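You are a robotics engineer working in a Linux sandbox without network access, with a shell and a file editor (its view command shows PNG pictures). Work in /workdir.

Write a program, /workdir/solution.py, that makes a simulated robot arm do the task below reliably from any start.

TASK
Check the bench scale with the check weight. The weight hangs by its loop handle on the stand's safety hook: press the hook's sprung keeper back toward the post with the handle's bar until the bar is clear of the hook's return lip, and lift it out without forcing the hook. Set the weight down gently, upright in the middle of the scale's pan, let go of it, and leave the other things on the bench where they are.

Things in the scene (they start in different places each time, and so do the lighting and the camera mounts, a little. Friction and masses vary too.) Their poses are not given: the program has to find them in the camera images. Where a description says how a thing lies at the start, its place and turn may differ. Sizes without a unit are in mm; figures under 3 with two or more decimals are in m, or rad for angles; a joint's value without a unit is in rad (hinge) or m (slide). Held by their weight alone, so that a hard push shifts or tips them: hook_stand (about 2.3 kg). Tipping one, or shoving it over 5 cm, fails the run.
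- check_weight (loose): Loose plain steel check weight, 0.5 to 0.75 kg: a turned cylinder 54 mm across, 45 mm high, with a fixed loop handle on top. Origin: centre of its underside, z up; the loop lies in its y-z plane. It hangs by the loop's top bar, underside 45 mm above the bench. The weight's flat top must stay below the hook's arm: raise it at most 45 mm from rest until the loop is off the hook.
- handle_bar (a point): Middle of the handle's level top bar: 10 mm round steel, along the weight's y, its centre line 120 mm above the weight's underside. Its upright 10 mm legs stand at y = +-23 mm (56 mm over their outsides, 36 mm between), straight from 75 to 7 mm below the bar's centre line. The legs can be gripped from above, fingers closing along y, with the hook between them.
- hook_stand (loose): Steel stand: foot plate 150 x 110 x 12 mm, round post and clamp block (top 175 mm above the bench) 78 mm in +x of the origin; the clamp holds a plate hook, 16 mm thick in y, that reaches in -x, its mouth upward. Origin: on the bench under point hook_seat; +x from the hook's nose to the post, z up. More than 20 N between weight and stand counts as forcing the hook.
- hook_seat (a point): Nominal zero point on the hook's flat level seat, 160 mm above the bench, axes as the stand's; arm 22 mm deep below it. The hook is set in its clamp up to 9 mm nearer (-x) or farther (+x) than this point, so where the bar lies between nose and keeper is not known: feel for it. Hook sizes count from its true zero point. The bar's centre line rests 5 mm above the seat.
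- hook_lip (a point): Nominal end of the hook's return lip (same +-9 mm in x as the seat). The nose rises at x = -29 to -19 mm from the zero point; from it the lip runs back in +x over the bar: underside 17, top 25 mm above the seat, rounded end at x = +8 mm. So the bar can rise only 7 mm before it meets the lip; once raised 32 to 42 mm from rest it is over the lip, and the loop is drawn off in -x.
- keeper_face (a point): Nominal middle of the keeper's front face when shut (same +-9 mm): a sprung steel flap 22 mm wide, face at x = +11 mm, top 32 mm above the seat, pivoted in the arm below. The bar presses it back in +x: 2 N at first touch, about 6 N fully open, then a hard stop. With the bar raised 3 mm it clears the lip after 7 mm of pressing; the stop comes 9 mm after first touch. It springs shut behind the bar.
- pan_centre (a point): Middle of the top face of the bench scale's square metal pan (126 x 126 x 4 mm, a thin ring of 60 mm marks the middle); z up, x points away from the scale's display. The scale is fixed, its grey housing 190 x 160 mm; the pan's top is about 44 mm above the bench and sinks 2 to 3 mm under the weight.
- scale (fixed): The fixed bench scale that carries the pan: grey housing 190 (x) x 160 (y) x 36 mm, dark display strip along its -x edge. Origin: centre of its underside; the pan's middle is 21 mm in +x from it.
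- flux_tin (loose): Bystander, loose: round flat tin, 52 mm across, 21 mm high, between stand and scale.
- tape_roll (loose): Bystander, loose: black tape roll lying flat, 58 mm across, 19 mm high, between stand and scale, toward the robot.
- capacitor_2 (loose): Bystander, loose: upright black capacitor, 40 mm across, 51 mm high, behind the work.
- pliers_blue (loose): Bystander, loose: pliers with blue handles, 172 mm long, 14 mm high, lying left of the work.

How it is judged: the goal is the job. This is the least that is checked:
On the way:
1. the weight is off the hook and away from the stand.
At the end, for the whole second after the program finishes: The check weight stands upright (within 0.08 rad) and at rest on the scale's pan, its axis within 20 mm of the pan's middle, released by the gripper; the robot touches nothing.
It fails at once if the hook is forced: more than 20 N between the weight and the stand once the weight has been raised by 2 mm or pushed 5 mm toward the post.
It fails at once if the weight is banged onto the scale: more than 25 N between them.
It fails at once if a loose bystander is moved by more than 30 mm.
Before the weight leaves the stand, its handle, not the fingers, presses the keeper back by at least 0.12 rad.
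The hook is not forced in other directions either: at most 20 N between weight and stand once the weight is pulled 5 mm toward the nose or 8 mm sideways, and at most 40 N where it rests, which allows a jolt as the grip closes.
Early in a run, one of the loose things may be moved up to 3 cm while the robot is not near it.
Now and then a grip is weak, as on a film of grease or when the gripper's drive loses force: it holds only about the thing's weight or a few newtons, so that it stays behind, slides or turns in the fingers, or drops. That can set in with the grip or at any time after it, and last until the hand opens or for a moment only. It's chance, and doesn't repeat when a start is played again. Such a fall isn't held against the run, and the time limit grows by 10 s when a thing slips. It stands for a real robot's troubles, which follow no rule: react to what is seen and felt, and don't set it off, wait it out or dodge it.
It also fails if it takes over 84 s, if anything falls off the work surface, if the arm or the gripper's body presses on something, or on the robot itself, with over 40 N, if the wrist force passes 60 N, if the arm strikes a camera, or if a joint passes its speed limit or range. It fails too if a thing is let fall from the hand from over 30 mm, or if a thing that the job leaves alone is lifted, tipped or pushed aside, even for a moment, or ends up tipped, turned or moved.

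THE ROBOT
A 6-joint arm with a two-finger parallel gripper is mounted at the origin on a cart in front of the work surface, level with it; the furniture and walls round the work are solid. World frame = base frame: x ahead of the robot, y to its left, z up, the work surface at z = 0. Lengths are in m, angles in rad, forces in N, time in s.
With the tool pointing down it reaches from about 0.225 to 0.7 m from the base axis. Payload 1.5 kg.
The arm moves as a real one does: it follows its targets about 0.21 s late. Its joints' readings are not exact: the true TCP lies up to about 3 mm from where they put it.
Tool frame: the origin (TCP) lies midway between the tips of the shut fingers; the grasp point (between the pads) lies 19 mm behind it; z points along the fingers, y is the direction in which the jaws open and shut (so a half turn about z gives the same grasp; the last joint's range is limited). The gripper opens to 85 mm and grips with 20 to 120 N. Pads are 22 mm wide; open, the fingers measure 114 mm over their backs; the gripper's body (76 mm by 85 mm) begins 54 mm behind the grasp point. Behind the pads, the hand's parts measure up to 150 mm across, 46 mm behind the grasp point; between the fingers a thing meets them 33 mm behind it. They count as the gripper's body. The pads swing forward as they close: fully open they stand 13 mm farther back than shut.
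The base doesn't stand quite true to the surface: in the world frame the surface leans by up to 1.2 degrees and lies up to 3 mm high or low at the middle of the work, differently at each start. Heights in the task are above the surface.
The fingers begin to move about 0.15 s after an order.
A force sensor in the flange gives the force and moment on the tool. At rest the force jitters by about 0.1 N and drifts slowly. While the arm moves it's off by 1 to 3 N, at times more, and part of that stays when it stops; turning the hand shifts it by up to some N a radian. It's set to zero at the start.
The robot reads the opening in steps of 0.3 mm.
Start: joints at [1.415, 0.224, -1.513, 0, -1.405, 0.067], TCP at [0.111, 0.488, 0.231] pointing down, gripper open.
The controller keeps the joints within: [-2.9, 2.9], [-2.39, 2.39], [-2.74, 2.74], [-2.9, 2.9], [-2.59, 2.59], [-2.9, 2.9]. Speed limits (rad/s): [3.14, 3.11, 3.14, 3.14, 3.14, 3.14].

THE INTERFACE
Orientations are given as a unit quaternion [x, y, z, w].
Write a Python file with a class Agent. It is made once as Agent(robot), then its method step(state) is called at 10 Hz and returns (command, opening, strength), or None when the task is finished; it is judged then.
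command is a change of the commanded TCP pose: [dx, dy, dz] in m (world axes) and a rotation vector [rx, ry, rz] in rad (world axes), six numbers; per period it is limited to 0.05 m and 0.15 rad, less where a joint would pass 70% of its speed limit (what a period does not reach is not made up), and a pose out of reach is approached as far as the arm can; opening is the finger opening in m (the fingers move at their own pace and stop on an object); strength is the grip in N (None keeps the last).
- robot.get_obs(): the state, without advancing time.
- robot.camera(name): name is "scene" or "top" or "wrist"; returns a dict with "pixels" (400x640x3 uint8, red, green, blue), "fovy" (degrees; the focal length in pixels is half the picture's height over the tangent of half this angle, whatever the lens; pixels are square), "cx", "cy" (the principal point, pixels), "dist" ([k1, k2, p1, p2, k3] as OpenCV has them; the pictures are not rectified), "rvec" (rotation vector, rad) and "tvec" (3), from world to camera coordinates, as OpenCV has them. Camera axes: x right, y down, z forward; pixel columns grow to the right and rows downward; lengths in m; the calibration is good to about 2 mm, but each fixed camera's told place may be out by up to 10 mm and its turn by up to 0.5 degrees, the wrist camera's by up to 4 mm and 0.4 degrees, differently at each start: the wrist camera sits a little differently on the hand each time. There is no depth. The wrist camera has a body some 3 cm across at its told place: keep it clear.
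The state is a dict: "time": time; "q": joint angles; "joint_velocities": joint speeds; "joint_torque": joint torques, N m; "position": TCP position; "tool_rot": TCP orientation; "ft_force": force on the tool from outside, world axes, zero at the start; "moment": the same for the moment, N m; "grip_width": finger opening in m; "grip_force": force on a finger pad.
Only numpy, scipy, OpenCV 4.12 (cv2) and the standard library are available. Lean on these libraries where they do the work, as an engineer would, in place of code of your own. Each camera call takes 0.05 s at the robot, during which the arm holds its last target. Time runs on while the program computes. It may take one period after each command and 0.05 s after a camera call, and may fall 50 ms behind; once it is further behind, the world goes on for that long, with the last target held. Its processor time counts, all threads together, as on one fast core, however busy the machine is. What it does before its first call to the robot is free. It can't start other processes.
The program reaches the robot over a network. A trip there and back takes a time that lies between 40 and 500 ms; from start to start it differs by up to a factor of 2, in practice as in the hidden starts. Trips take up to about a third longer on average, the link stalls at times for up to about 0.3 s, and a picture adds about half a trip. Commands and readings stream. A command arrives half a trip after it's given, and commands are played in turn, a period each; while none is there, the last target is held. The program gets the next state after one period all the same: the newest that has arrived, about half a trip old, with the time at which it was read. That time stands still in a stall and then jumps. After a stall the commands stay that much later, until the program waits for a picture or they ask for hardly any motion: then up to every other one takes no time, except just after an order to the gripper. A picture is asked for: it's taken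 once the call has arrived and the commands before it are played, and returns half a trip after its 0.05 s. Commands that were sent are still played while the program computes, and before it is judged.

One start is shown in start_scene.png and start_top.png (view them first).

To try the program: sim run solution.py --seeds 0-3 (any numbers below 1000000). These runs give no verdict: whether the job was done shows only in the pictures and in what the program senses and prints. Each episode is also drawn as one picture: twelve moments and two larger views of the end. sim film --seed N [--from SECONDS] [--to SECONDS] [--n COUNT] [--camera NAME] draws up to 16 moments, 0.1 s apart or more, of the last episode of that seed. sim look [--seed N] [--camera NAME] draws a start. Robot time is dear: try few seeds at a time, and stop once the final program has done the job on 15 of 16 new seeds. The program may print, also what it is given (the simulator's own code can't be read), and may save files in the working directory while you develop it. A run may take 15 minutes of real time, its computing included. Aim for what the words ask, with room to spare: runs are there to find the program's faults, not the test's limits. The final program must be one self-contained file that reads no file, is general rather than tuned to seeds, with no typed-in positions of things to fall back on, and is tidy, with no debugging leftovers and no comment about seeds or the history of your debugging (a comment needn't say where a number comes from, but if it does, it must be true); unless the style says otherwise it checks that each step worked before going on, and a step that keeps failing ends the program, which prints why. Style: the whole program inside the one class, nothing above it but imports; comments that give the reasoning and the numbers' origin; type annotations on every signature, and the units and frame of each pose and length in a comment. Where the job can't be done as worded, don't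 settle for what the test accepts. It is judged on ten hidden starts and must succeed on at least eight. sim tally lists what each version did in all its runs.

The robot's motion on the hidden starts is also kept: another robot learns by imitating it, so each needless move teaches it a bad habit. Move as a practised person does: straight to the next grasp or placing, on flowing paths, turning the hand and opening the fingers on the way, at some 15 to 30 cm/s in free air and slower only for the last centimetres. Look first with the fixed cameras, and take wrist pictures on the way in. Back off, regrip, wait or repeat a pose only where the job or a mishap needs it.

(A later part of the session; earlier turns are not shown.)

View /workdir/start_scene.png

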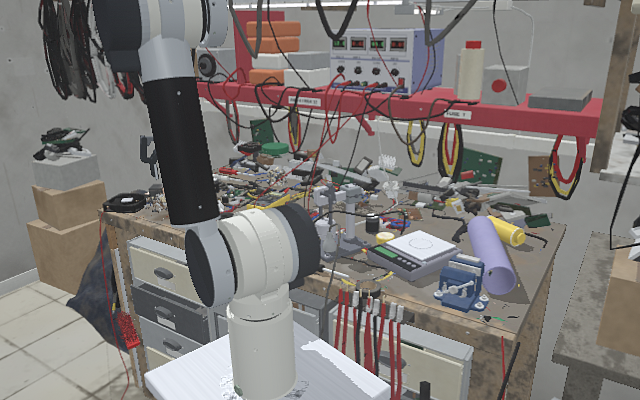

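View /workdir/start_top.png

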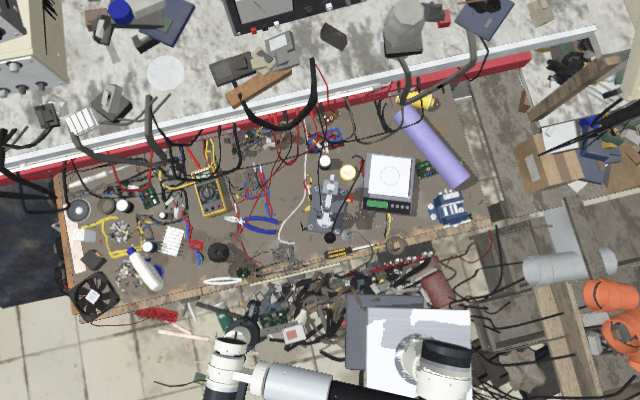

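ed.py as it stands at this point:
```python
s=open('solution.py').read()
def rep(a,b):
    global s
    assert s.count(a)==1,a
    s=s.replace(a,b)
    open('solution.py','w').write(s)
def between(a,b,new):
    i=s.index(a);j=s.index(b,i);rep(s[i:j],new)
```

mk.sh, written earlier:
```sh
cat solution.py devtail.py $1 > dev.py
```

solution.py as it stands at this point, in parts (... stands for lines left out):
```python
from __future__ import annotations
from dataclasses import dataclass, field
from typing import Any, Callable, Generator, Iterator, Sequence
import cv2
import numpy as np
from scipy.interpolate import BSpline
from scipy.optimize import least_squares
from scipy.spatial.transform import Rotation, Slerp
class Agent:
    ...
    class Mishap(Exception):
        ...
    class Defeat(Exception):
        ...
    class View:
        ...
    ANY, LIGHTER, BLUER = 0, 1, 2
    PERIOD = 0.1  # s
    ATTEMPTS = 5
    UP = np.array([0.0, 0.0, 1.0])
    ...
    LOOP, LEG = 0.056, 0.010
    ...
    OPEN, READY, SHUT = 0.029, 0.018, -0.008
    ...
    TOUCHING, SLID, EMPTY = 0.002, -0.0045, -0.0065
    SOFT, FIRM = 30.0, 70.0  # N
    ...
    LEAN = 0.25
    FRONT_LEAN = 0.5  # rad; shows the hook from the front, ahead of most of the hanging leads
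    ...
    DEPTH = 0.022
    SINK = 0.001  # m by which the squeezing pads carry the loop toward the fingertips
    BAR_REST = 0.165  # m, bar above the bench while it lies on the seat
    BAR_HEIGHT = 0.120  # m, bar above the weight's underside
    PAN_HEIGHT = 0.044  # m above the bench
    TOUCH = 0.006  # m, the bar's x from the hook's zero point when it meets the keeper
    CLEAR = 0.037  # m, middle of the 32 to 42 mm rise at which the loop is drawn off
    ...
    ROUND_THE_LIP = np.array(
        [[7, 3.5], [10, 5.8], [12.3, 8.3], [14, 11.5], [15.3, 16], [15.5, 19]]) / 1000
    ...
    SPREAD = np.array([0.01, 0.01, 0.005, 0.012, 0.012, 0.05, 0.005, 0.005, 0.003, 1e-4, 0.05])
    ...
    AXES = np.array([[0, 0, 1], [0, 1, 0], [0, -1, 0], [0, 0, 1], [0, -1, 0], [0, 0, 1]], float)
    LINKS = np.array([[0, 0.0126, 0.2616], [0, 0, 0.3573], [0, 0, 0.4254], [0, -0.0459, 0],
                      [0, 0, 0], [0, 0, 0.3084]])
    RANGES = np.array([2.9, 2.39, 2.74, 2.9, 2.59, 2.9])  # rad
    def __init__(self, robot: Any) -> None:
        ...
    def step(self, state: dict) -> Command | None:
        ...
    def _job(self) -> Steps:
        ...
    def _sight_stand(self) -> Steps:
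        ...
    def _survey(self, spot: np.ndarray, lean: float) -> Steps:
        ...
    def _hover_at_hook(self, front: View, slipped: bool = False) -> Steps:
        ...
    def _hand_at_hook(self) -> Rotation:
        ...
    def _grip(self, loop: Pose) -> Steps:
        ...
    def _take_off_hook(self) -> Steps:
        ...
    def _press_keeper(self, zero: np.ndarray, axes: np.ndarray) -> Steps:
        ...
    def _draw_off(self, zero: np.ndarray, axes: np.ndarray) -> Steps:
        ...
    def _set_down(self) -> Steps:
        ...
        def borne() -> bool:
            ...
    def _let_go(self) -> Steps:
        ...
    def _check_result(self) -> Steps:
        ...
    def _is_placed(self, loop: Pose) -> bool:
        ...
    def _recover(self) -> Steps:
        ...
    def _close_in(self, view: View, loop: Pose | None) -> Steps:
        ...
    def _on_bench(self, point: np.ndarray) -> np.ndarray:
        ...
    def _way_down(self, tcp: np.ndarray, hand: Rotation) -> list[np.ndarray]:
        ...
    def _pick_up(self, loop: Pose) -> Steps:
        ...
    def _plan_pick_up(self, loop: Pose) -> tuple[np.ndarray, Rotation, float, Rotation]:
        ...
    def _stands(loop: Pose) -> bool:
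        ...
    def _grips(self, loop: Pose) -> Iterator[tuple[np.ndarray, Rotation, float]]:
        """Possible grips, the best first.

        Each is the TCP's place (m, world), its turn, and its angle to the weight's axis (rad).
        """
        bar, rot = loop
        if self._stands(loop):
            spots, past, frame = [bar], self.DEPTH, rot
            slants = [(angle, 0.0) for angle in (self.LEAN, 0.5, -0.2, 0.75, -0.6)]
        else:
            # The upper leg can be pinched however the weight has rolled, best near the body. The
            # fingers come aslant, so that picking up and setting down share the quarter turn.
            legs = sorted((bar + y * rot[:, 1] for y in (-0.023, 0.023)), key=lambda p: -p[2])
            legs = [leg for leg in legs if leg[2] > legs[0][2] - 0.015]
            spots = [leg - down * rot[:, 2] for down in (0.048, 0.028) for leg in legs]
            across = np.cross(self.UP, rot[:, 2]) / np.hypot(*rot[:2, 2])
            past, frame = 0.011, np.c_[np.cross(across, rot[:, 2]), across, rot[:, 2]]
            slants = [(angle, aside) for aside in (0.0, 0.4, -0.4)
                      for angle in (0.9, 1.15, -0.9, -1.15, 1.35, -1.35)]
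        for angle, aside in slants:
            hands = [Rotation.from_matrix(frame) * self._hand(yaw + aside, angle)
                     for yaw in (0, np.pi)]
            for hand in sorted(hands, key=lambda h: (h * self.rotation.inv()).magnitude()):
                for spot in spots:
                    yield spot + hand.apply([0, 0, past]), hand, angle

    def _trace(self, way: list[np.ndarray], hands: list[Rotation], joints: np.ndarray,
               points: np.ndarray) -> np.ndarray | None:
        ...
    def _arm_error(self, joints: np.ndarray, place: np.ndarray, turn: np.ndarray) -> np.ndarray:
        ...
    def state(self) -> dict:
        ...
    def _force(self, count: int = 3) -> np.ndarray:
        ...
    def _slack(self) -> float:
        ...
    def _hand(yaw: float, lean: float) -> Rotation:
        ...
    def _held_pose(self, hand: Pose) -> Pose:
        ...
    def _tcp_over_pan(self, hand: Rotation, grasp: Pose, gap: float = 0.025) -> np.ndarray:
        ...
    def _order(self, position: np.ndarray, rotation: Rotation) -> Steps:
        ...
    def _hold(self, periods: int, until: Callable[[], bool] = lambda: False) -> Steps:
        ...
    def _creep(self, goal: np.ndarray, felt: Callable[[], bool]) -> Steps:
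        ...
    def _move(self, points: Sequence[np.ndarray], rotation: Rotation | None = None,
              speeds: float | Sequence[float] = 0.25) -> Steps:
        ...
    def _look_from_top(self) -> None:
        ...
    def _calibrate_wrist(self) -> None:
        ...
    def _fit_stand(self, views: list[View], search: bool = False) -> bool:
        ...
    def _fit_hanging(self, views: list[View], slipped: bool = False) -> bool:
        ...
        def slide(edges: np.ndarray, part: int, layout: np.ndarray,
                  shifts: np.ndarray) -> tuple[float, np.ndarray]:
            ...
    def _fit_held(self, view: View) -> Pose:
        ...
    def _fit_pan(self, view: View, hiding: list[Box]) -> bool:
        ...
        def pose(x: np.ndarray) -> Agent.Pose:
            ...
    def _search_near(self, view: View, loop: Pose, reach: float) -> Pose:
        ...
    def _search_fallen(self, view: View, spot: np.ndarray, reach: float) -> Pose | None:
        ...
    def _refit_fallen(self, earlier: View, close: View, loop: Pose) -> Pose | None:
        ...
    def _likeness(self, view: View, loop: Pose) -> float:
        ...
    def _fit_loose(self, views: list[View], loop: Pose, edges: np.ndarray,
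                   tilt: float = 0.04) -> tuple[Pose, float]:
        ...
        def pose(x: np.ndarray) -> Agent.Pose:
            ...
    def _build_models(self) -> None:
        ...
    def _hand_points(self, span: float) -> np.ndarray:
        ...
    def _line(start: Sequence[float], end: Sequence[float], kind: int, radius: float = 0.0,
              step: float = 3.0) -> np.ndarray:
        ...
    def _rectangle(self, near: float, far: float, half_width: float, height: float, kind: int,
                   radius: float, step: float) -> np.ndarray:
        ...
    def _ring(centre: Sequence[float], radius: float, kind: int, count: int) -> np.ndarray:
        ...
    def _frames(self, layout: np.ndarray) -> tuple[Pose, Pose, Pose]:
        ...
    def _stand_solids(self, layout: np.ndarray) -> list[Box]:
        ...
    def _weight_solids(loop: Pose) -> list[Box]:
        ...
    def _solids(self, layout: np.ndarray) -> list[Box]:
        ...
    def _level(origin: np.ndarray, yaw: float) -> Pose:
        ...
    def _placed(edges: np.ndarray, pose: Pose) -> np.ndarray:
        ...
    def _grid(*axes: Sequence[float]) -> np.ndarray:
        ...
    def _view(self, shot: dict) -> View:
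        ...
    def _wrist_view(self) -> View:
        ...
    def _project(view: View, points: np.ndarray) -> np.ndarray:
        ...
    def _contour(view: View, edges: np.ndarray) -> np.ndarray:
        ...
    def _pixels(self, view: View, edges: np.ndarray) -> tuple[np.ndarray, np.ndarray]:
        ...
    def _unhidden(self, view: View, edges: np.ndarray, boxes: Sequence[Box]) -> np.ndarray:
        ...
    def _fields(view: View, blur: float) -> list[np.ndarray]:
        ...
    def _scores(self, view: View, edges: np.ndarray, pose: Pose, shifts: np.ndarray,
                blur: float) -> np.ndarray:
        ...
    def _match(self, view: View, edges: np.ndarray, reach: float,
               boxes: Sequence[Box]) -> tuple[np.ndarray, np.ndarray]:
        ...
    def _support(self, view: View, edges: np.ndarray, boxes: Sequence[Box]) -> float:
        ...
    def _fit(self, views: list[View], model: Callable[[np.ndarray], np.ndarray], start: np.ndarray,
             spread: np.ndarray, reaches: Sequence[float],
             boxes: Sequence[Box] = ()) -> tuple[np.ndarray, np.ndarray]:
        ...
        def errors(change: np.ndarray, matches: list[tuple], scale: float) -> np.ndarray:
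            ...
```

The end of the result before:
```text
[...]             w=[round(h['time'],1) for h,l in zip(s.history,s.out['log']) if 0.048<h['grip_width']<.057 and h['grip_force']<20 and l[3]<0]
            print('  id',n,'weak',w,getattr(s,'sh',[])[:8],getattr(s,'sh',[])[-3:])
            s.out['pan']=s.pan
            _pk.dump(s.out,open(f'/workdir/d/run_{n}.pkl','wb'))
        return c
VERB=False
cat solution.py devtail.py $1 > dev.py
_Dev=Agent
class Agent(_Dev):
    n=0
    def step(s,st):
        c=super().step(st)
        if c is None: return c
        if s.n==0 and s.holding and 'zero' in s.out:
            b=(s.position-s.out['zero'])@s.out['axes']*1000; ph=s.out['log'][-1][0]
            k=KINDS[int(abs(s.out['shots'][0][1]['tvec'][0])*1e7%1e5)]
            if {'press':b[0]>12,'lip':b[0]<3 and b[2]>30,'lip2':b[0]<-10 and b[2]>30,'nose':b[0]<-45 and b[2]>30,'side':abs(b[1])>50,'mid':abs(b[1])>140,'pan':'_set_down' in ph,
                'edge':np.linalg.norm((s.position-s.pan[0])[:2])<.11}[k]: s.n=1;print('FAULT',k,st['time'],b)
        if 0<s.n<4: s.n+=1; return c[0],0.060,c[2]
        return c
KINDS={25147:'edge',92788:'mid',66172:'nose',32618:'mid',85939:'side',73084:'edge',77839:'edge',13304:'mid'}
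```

```bash
cd /workdir && ls; ls -t d | head -20; cat t10.py; cat pl.py; cat ov.py
```

```text
a.png
b.png
cap.py
cap2.py
cap3.py
d
dev.py
devtail.py
ed.py
exp.py
fault.py
fk.py
mk.sh
ov.py
pics
pl.py
solution.py
start_scene.png
start_top.png
t1.py
t10.py
t2.py
t3.py
t4.py
t5.py
t6.py
t7.py
t8.py
t9.py
u.py
v.py
verb.py
vis.py
f4
run_73084.pkl
run_13304.pkl
run_92788.pkl
run_66172.pkl
run_32618.pkl
run_85939.pkl
f3
run_77839.pkl
run_25147.pkl
f2
f1
exp_25147.pkl
exp_66172.pkl
exp_92788.pkl
app_13304.pkl
app_73084.pkl
app_77839.pkl
app_85939.pkl
app_66172.pkl
from ov import *
ims=[]
for f,i,j in(('d/f3/run_66172.pkl',4,5),('d/f3/run_66172.pkl',6,7),('d/f2/run_73084.pkl',4,5),('d/f2/run_85939.pkl',4,5),('d/f3/run_13304.pkl',4,5),('d/f2/run_32618.pkl',6,7)):
    d=pickle.load(open(f,'rb'));d['fits']=[];A.layout=d['layout'].copy();A.pan=d['pan']
    overlay(d,i);v=A._wrist_view();im=overlay(d,j,1,(0,400,0,640)).copy();c=A._wrist_view()
    loop=A._search_fallen(v,A._on_bench(v.hand[0]+[.045,0,0]),.15)
    if loop is None: print(f,'none');ims.append(im);continue
    p=A._refit_fallen(v,c,loop)
    if p is None: print(f,'None');ims.append(im);continue
    print(f,[(g[0].round(3),R.from_matrix(g[1]).as_euler('ZYZ').round(2)) for g in (loop,p)],A._support(c,A._placed(A.weight_rough,p),A._weight_solids(p)))
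    for q in A._pixels(c,A._placed(A.weight_rough,p))[0]: cv2.circle(im,tuple(int(x+.5) for x in q),1,(255,0,255),-1)
    ims.append(im)
cv2.imwrite('a.png',np.vstack([np.hstack(ims[:3]),np.hstack(ims[3:6])])[...,::-1])
from u import *
import sys
d=pickle.load(open(f'd/run_{sys.argv[1]}.pkl','rb'));t0,t1=map(float,sys.argv[2:4])
z=d.get('zero',np.zeros(3));ax=d.get('axes',np.eye(3));f0=d.get('tare',0)
for ph,s,p,w in d['log']:
    if t0<=s['time']<=t1: print('%.1f'%s['time'],'/'.join(x[1:7] for x in ph[-2:]),(1000*(p-z)@ax).round(1),(1000*(s['position']-z)@ax).round(1),((s['ft_force']-f0)@ax).round(1),'%.0f %.1f %.0f'%(w*1000,s['grip_width']*1000,s['grip_force']))
from u import *
import sys
from solution import Agent
A=Agent(None)
def overlay(d,idx,k=3,box=(0,400,120,520)):
    ws=[c for n,c in d['shots'] if n=='wrist'];st=d['log'][0][1]
    class Rb:
        def camera(s,n): return s.c
    A.robot=Rb();A.robot.c=ws[0];A.position=st['position'];A.rotation=R.from_quat(st['tool_rot']);A._calibrate_wrist()
    c=d['shots'][idx][1];A.robot.c=c;v=A._wrist_view()
    im=cv2.resize(cv2.undistort(c['pixels'],K(c),c['dist']),None,fx=k,fy=k,interpolation=cv2.INTER_CUBIC)
    fs=[f for f in d['fits'] if f[0]==idx+1]
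    for f in fs[-2:]:
        for p in A._pixels(v,f[2])[0]: cv2.circle(im,tuple(int(x) for x in (p+.5)*k),1,(255,0,255),-1)
    return im[box[0]*k:box[1]*k,box[2]*k:box[3]*k]
if __name__=='__main__':
    ims=[overlay(pickle.load(open(f'd/run_{a.split(":")[0]}.pkl','rb')),int(a.split(':')[1]),3,(0,400,160,480)) for a in sys.argv[1:]]
    cv2.imwrite('a.png',np.hstack(ims)[...,::-1])
```

```bash
cd /workdir && cat > t11.py <<'E'
from ov import *
ims=[]
for k in ('85939','13304'):
    d=pickle.load(open(f'd/run_{k}.pkl','rb'));d['fits']=[];A.layout=d['layout'].copy();A.pan=d['pan']
    print(k,len(d['shots']),A.layout[:6].round(3),A.pan[0].round(3))
    for i in range(4,len(d['shots'])):
        im=overlay(d,i,1,(0,400,0,640)).copy();v=A._wrist_view()
        loop=A._search_fallen(v,A._on_bench(d['log'][-1][2]),.15)
        if loop is not None:
            print(i,loop[0].round(3),R.from_matrix(loop[1]).as_euler('ZYZ').round(2))
            for q in A._pixels(v,A._placed(A.weight_rough,loop))[0]: cv2.circle(im,tuple(int(x+.5) for x in q),1,(255,0,255),-1)
        ims.append(im)
while len(ims)%2: ims.append(ims[-1]*0)
cv2.imwrite('a.png',np.vstack([np.hstack(ims[i:i+2]) for i in range(0,len(ims),2)])[...,::-1])
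E
python t11.py
```

View /workdir/a.png

```text
85939 5 [ 0.544  0.12   0.002 -0.012  0.003 -0.244] [0.478 0.36  0.045]
4 [0.575 0.157 0.025] [-0.02  1.58  0.15]
13304 5 [ 0.517  0.343  0.001  0.009 -0.012 -0.157] [0.547 0.105 0.041]
4 [0.631 0.196 0.024] [-0.27  1.52 -1.04]
```

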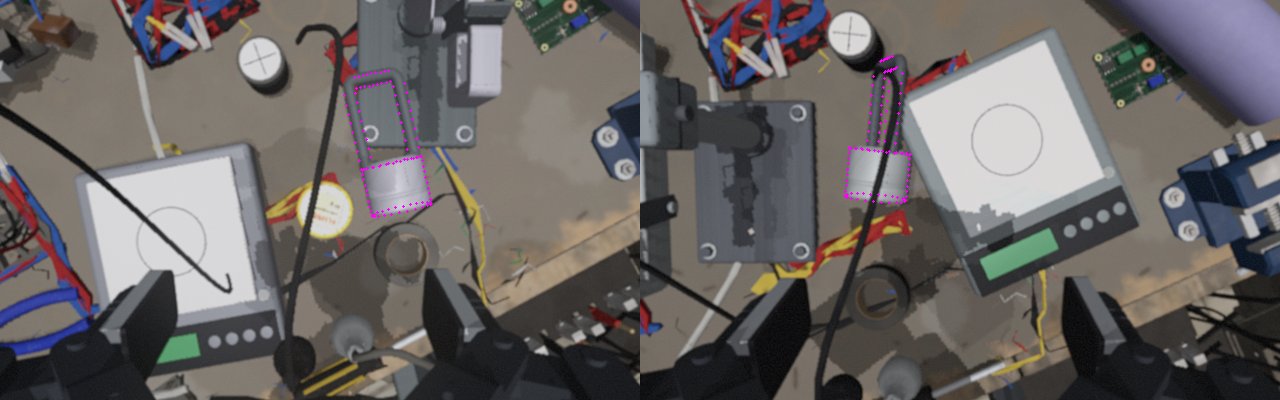

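```bash
cd /workdir && python - <<'E'
from ed import rep
rep("for angle in (0.9, 1.15, -0.9, -1.15, 1.35, -1.35)]","for angle in (0.9, 1.15, -0.9, -1.15, 1.35, -1.35, 1.57, -1.57)]")
E
cat > t12.py <<'E'
from ov import *
import time
for k in ('85939','13304'):
    d=pickle.load(open(f'd/run_{k}.pkl','rb'));d['fits']=[];A.layout=d['layout'].copy();A.pan=d['pan']
    overlay(d,4,1,(0,400,0,640));v=A._wrist_view()
    loop=A._search_fallen(v,A._on_bench(d['log'][-1][2]),.15)
    st=d['log'][-1][1];A.history=[st];A.position=d['log'][-1][2];A.rotation=R.from_quat(st['tool_rot'])
    body=A._hand_points(A.LEG)
    for tcp,hand,angle in A._grips(loop):
        short=tcp-hand.apply([0,0,.008])
        j=A._trace([A.position,*A._way_down(tcp,hand),short],[A.rotation,hand,hand,hand],st['q'],body)
        w=np.hypot(*(tcp-hand.apply([0,0,.3084]))[:2])
        if hand.apply([0,0,1])[2]<0 and w<.68: print(k,angle,round(w,3),tcp.round(3),j)
    t=time.time()
    try: print(A._plan_pick_up(loop),time.time()-t)
    except Exception as e: print(e,time.time()-t)
E
python t12.py
```

```text
85939 1.15 0.676 [0.523 0.18  0.019] None
85939 1.15 0.664 [0.522 0.135 0.012] None
85939 -1.15 0.676 [0.523 0.18  0.019] None
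85939 -1.15 0.664 [0.522 0.135 0.012] None
85939 1.35 0.622 [0.525 0.18  0.019] None
85939 1.35 0.61 [0.524 0.135 0.012] None
85939 1.35 0.641 [0.545 0.18  0.019] None
85939 1.35 0.629 [0.544 0.134 0.011] None
85939 -1.35 0.622 [0.525 0.18  0.019] None
85939 -1.35 0.61 [0.524 0.135 0.012] None
85939 -1.35 0.641 [0.545 0.18  0.019] None
85939 -1.35 0.629 [0.544 0.134 0.011] None
85939 1.57 0.56 [0.527 0.18  0.018] None
85939 1.57 0.547 [0.527 0.135 0.011] None
85939 1.57 0.579 [0.547 0.18  0.018] None
85939 1.57 0.566 [0.547 0.134 0.011] None
85939 -1.57 0.56 [0.527 0.18  0.018] None
85939 -1.57 0.547 [0.527 0.135 0.011] None
85939 -1.57 0.579 [0.547 0.18  0.018] None
85939 -1.57 0.566 [0.547 0.134 0.011] None
85939 1.15 0.654 [0.523 0.184 0.02 ] None
85939 1.15 0.65 [0.522 0.139 0.013] None
85939 1.15 0.674 [0.543 0.184 0.02 ] None
85939 1.15 0.67 [0.542 0.138 0.013] None
85939 -1.15 0.654 [0.523 0.184 0.02 ] None
85939 -1.15 0.65 [0.522 0.139 0.013] None
85939 -1.15 0.674 [0.543 0.184 0.02 ] None
85939 -1.15 0.67 [0.542 0.138 0.013] None
85939 1.35 0.597 [0.525 0.184 0.02 ] None
85939 1.35 0.593 [0.524 0.139 0.013] None
85939 1.35 0.617 [0.545 0.184 0.019] None
85939 1.35 0.613 [0.544 0.139 0.012] None
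85939 -1.35 0.597 [0.525 0.184 0.02 ] None
85939 -1.35 0.593 [0.524 0.139 0.013] None
85939 -1.35 0.617 [0.545 0.184 0.019] None
85939 -1.35 0.613 [0.544 0.139 0.012] None
85939 1.57 0.533 [0.527 0.184 0.019] None
85939 1.57 0.528 [0.527 0.139 0.012] None
85939 1.57 0.552 [0.547 0.184 0.019] None
85939 1.57 0.548 [0.547 0.139 0.012] None
85939 -1.57 0.533 [0.527 0.184 0.019] None
85939 -1.57 0.528 [0.527 0.139 0.012] None
85939 -1.57 0.552 [0.547 0.184 0.019] None
85939 -1.57 0.548 [0.547 0.139 0.012] None
85939 1.35 0.665 [0.525 0.176 0.02 ] None
85939 1.35 0.645 [0.524 0.13  0.013] None
85939 1.35 0.664 [0.544 0.13  0.012] None
85939 -1.35 0.665 [0.525 0.176 0.02 ] None
85939 -1.35 0.645 [0.524 0.13  0.013] None
85939 -1.35 0.664 [0.544 0.13  0.012] None
85939 1.57 0.609 [0.527 0.176 0.019] None
85939 1.57 0.588 [0.527 0.13  0.012] None
85939 1.57 0.626 [0.547 0.176 0.019] None
85939 1.57 0.606 [0.547 0.13  0.012] None
85939 -1.57 0.609 [0.527 0.176 0.019] None
85939 -1.57 0.588 [0.527 0.13  0.012] None
85939 -1.57 0.626 [0.547 0.176 0.019] None
85939 -1.57 0.606 [0.547 0.13  0.012] None
the fallen weight lies where the hand can't grip it 0.5770537853240967
13304 1.35 0.654 [0.579 0.198 0.03 ] None
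13304 1.35 0.671 [0.598 0.193 0.031] None
13304 -1.35 0.654 [0.579 0.198 0.03 ] None
13304 -1.35 0.671 [0.598 0.193 0.031] None
13304 1.57 0.6 [0.581 0.198 0.03 ] None
13304 1.57 0.617 [0.6   0.192 0.031] None
13304 -1.57 0.6 [0.581 0.198 0.03 ] None
13304 -1.57 0.617 [0.6   0.192 0.031] None
13304 1.15 0.659 [0.578 0.203 0.031] None
13304 1.15 0.678 [0.597 0.197 0.032] None
13304 -1.15 0.659 [0.578 0.203 0.031] None
13304 -1.15 0.678 [0.597 0.197 0.032] None
13304 1.35 0.603 [0.58  0.202 0.031] None
13304 1.35 0.622 [0.599 0.197 0.032] None
13304 -1.35 0.603 [0.58  0.202 0.031] None
13304 -1.35 0.622 [0.599 0.197 0.032] None
13304 1.57 0.543 [0.582 0.202 0.031] None
13304 1.57 0.561 [0.602 0.196 0.032] None
13304 -1.57 0.543 [0.582 0.202 0.031] None
13304 -1.57 0.561 [0.602 0.196 0.032] None
13304 1.57 0.675 [0.58  0.194 0.031] None
13304 -1.57 0.675 [0.58  0.194 0.031] None
the fallen weight lies where the hand can't grip it 0.5855691432952881
```

```bash
cd /workdir && python - <<'E' &&
from ed import rep
rep("1.35, -1.35, 1.57, -1.57)]","1.35, -1.35)]")
E
cat > twist.py <<'E'
_Dev=Agent
class Agent(_Dev):
    n=0
    def _press_keeper(s,zero,axes):
        if s.n==0:
            s.n=1
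            a=0.72 if s.layout[1]>.2 else -0.5
            bar=s._held_pose((s.position,s.rotation.as_matrix()))[0]
            r=Rotation.from_euler('z',a)*s.rotation
            p=bar-r.apply(s.grasp[0])-.002*s.UP
            yield from s._move([p],r,.08)
            yield from s._move([p-.004*s.UP],r,.02)
            yield from s._hold(4)
            print('TWIST',a,s.state['time'])
            raise s.Mishap('twisted')
        print('twist found',s.layout[10])
        yield from super()._press_keeper(zero,axes)
E
sh mk.sh twist.py && sim run dev.py --seeds 11,16
```

```text
seed 11: ran (26.32 s, 1.16 s of it while the program computed)
  peaks (forces smoothed over 0.04 s; joint_speed as a share of its limit): {'wrist_N': 14.33, 'joint_speed': 0.34}
  printed:
    TWIST -0.5 9.35
    9.3 s: twisted; looking for the weight again.
    twist found -0.5169726348311978
      press 15.7-17.8 s gap 9.4 push 4.3 pull 7.4 down 16.3 endx 15.5
    The weight stands in the middle of the pan.
      final foot-pan [ 0.5  0.2 -5.5] tilt [-0.023  0.02 ]
      id 41322 weak [] [[0.88], [0.77], [0.74], [0.51, 0.78], [0.56, 0.69], [0.91], [0.84], [0.71]] [[0.7], [0.69], [0.85]]
seed 16: ran (28.77 s, 1.16 s of it while the program computed)
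  peaks (forces smoothed over 0.04 s; joint_speed as a share of its limit): {'wrist_N': 22.91, 'joint_speed': 0.32}
  printed:
    TWIST -0.5 10.175
    10.2 s: twisted; looking for the weight again.
    twist found -0.4945115751532188
      press 18.3-20.3 s gap 7.0 push 3.7 pull 8.1 down 5.5 endx 15.5
    The weight stands in the middle of the pan.
      final foot-pan [ 0.9 -0.2 -2.9] tilt [-0.008  0.017]
      id 96515 weak [] [[0.84], [0.94], [0.85], [0.85, 0.92], [0.78, 0.81], [0.95], [0.88], [0.74]] [[0.74], [0.83], [0.84]]
seed 11 drawn, picture: /workdir/pics/film_57_11.png
seed 16 drawn, picture: /workdir/pics/film_57_16.png
2 run
```

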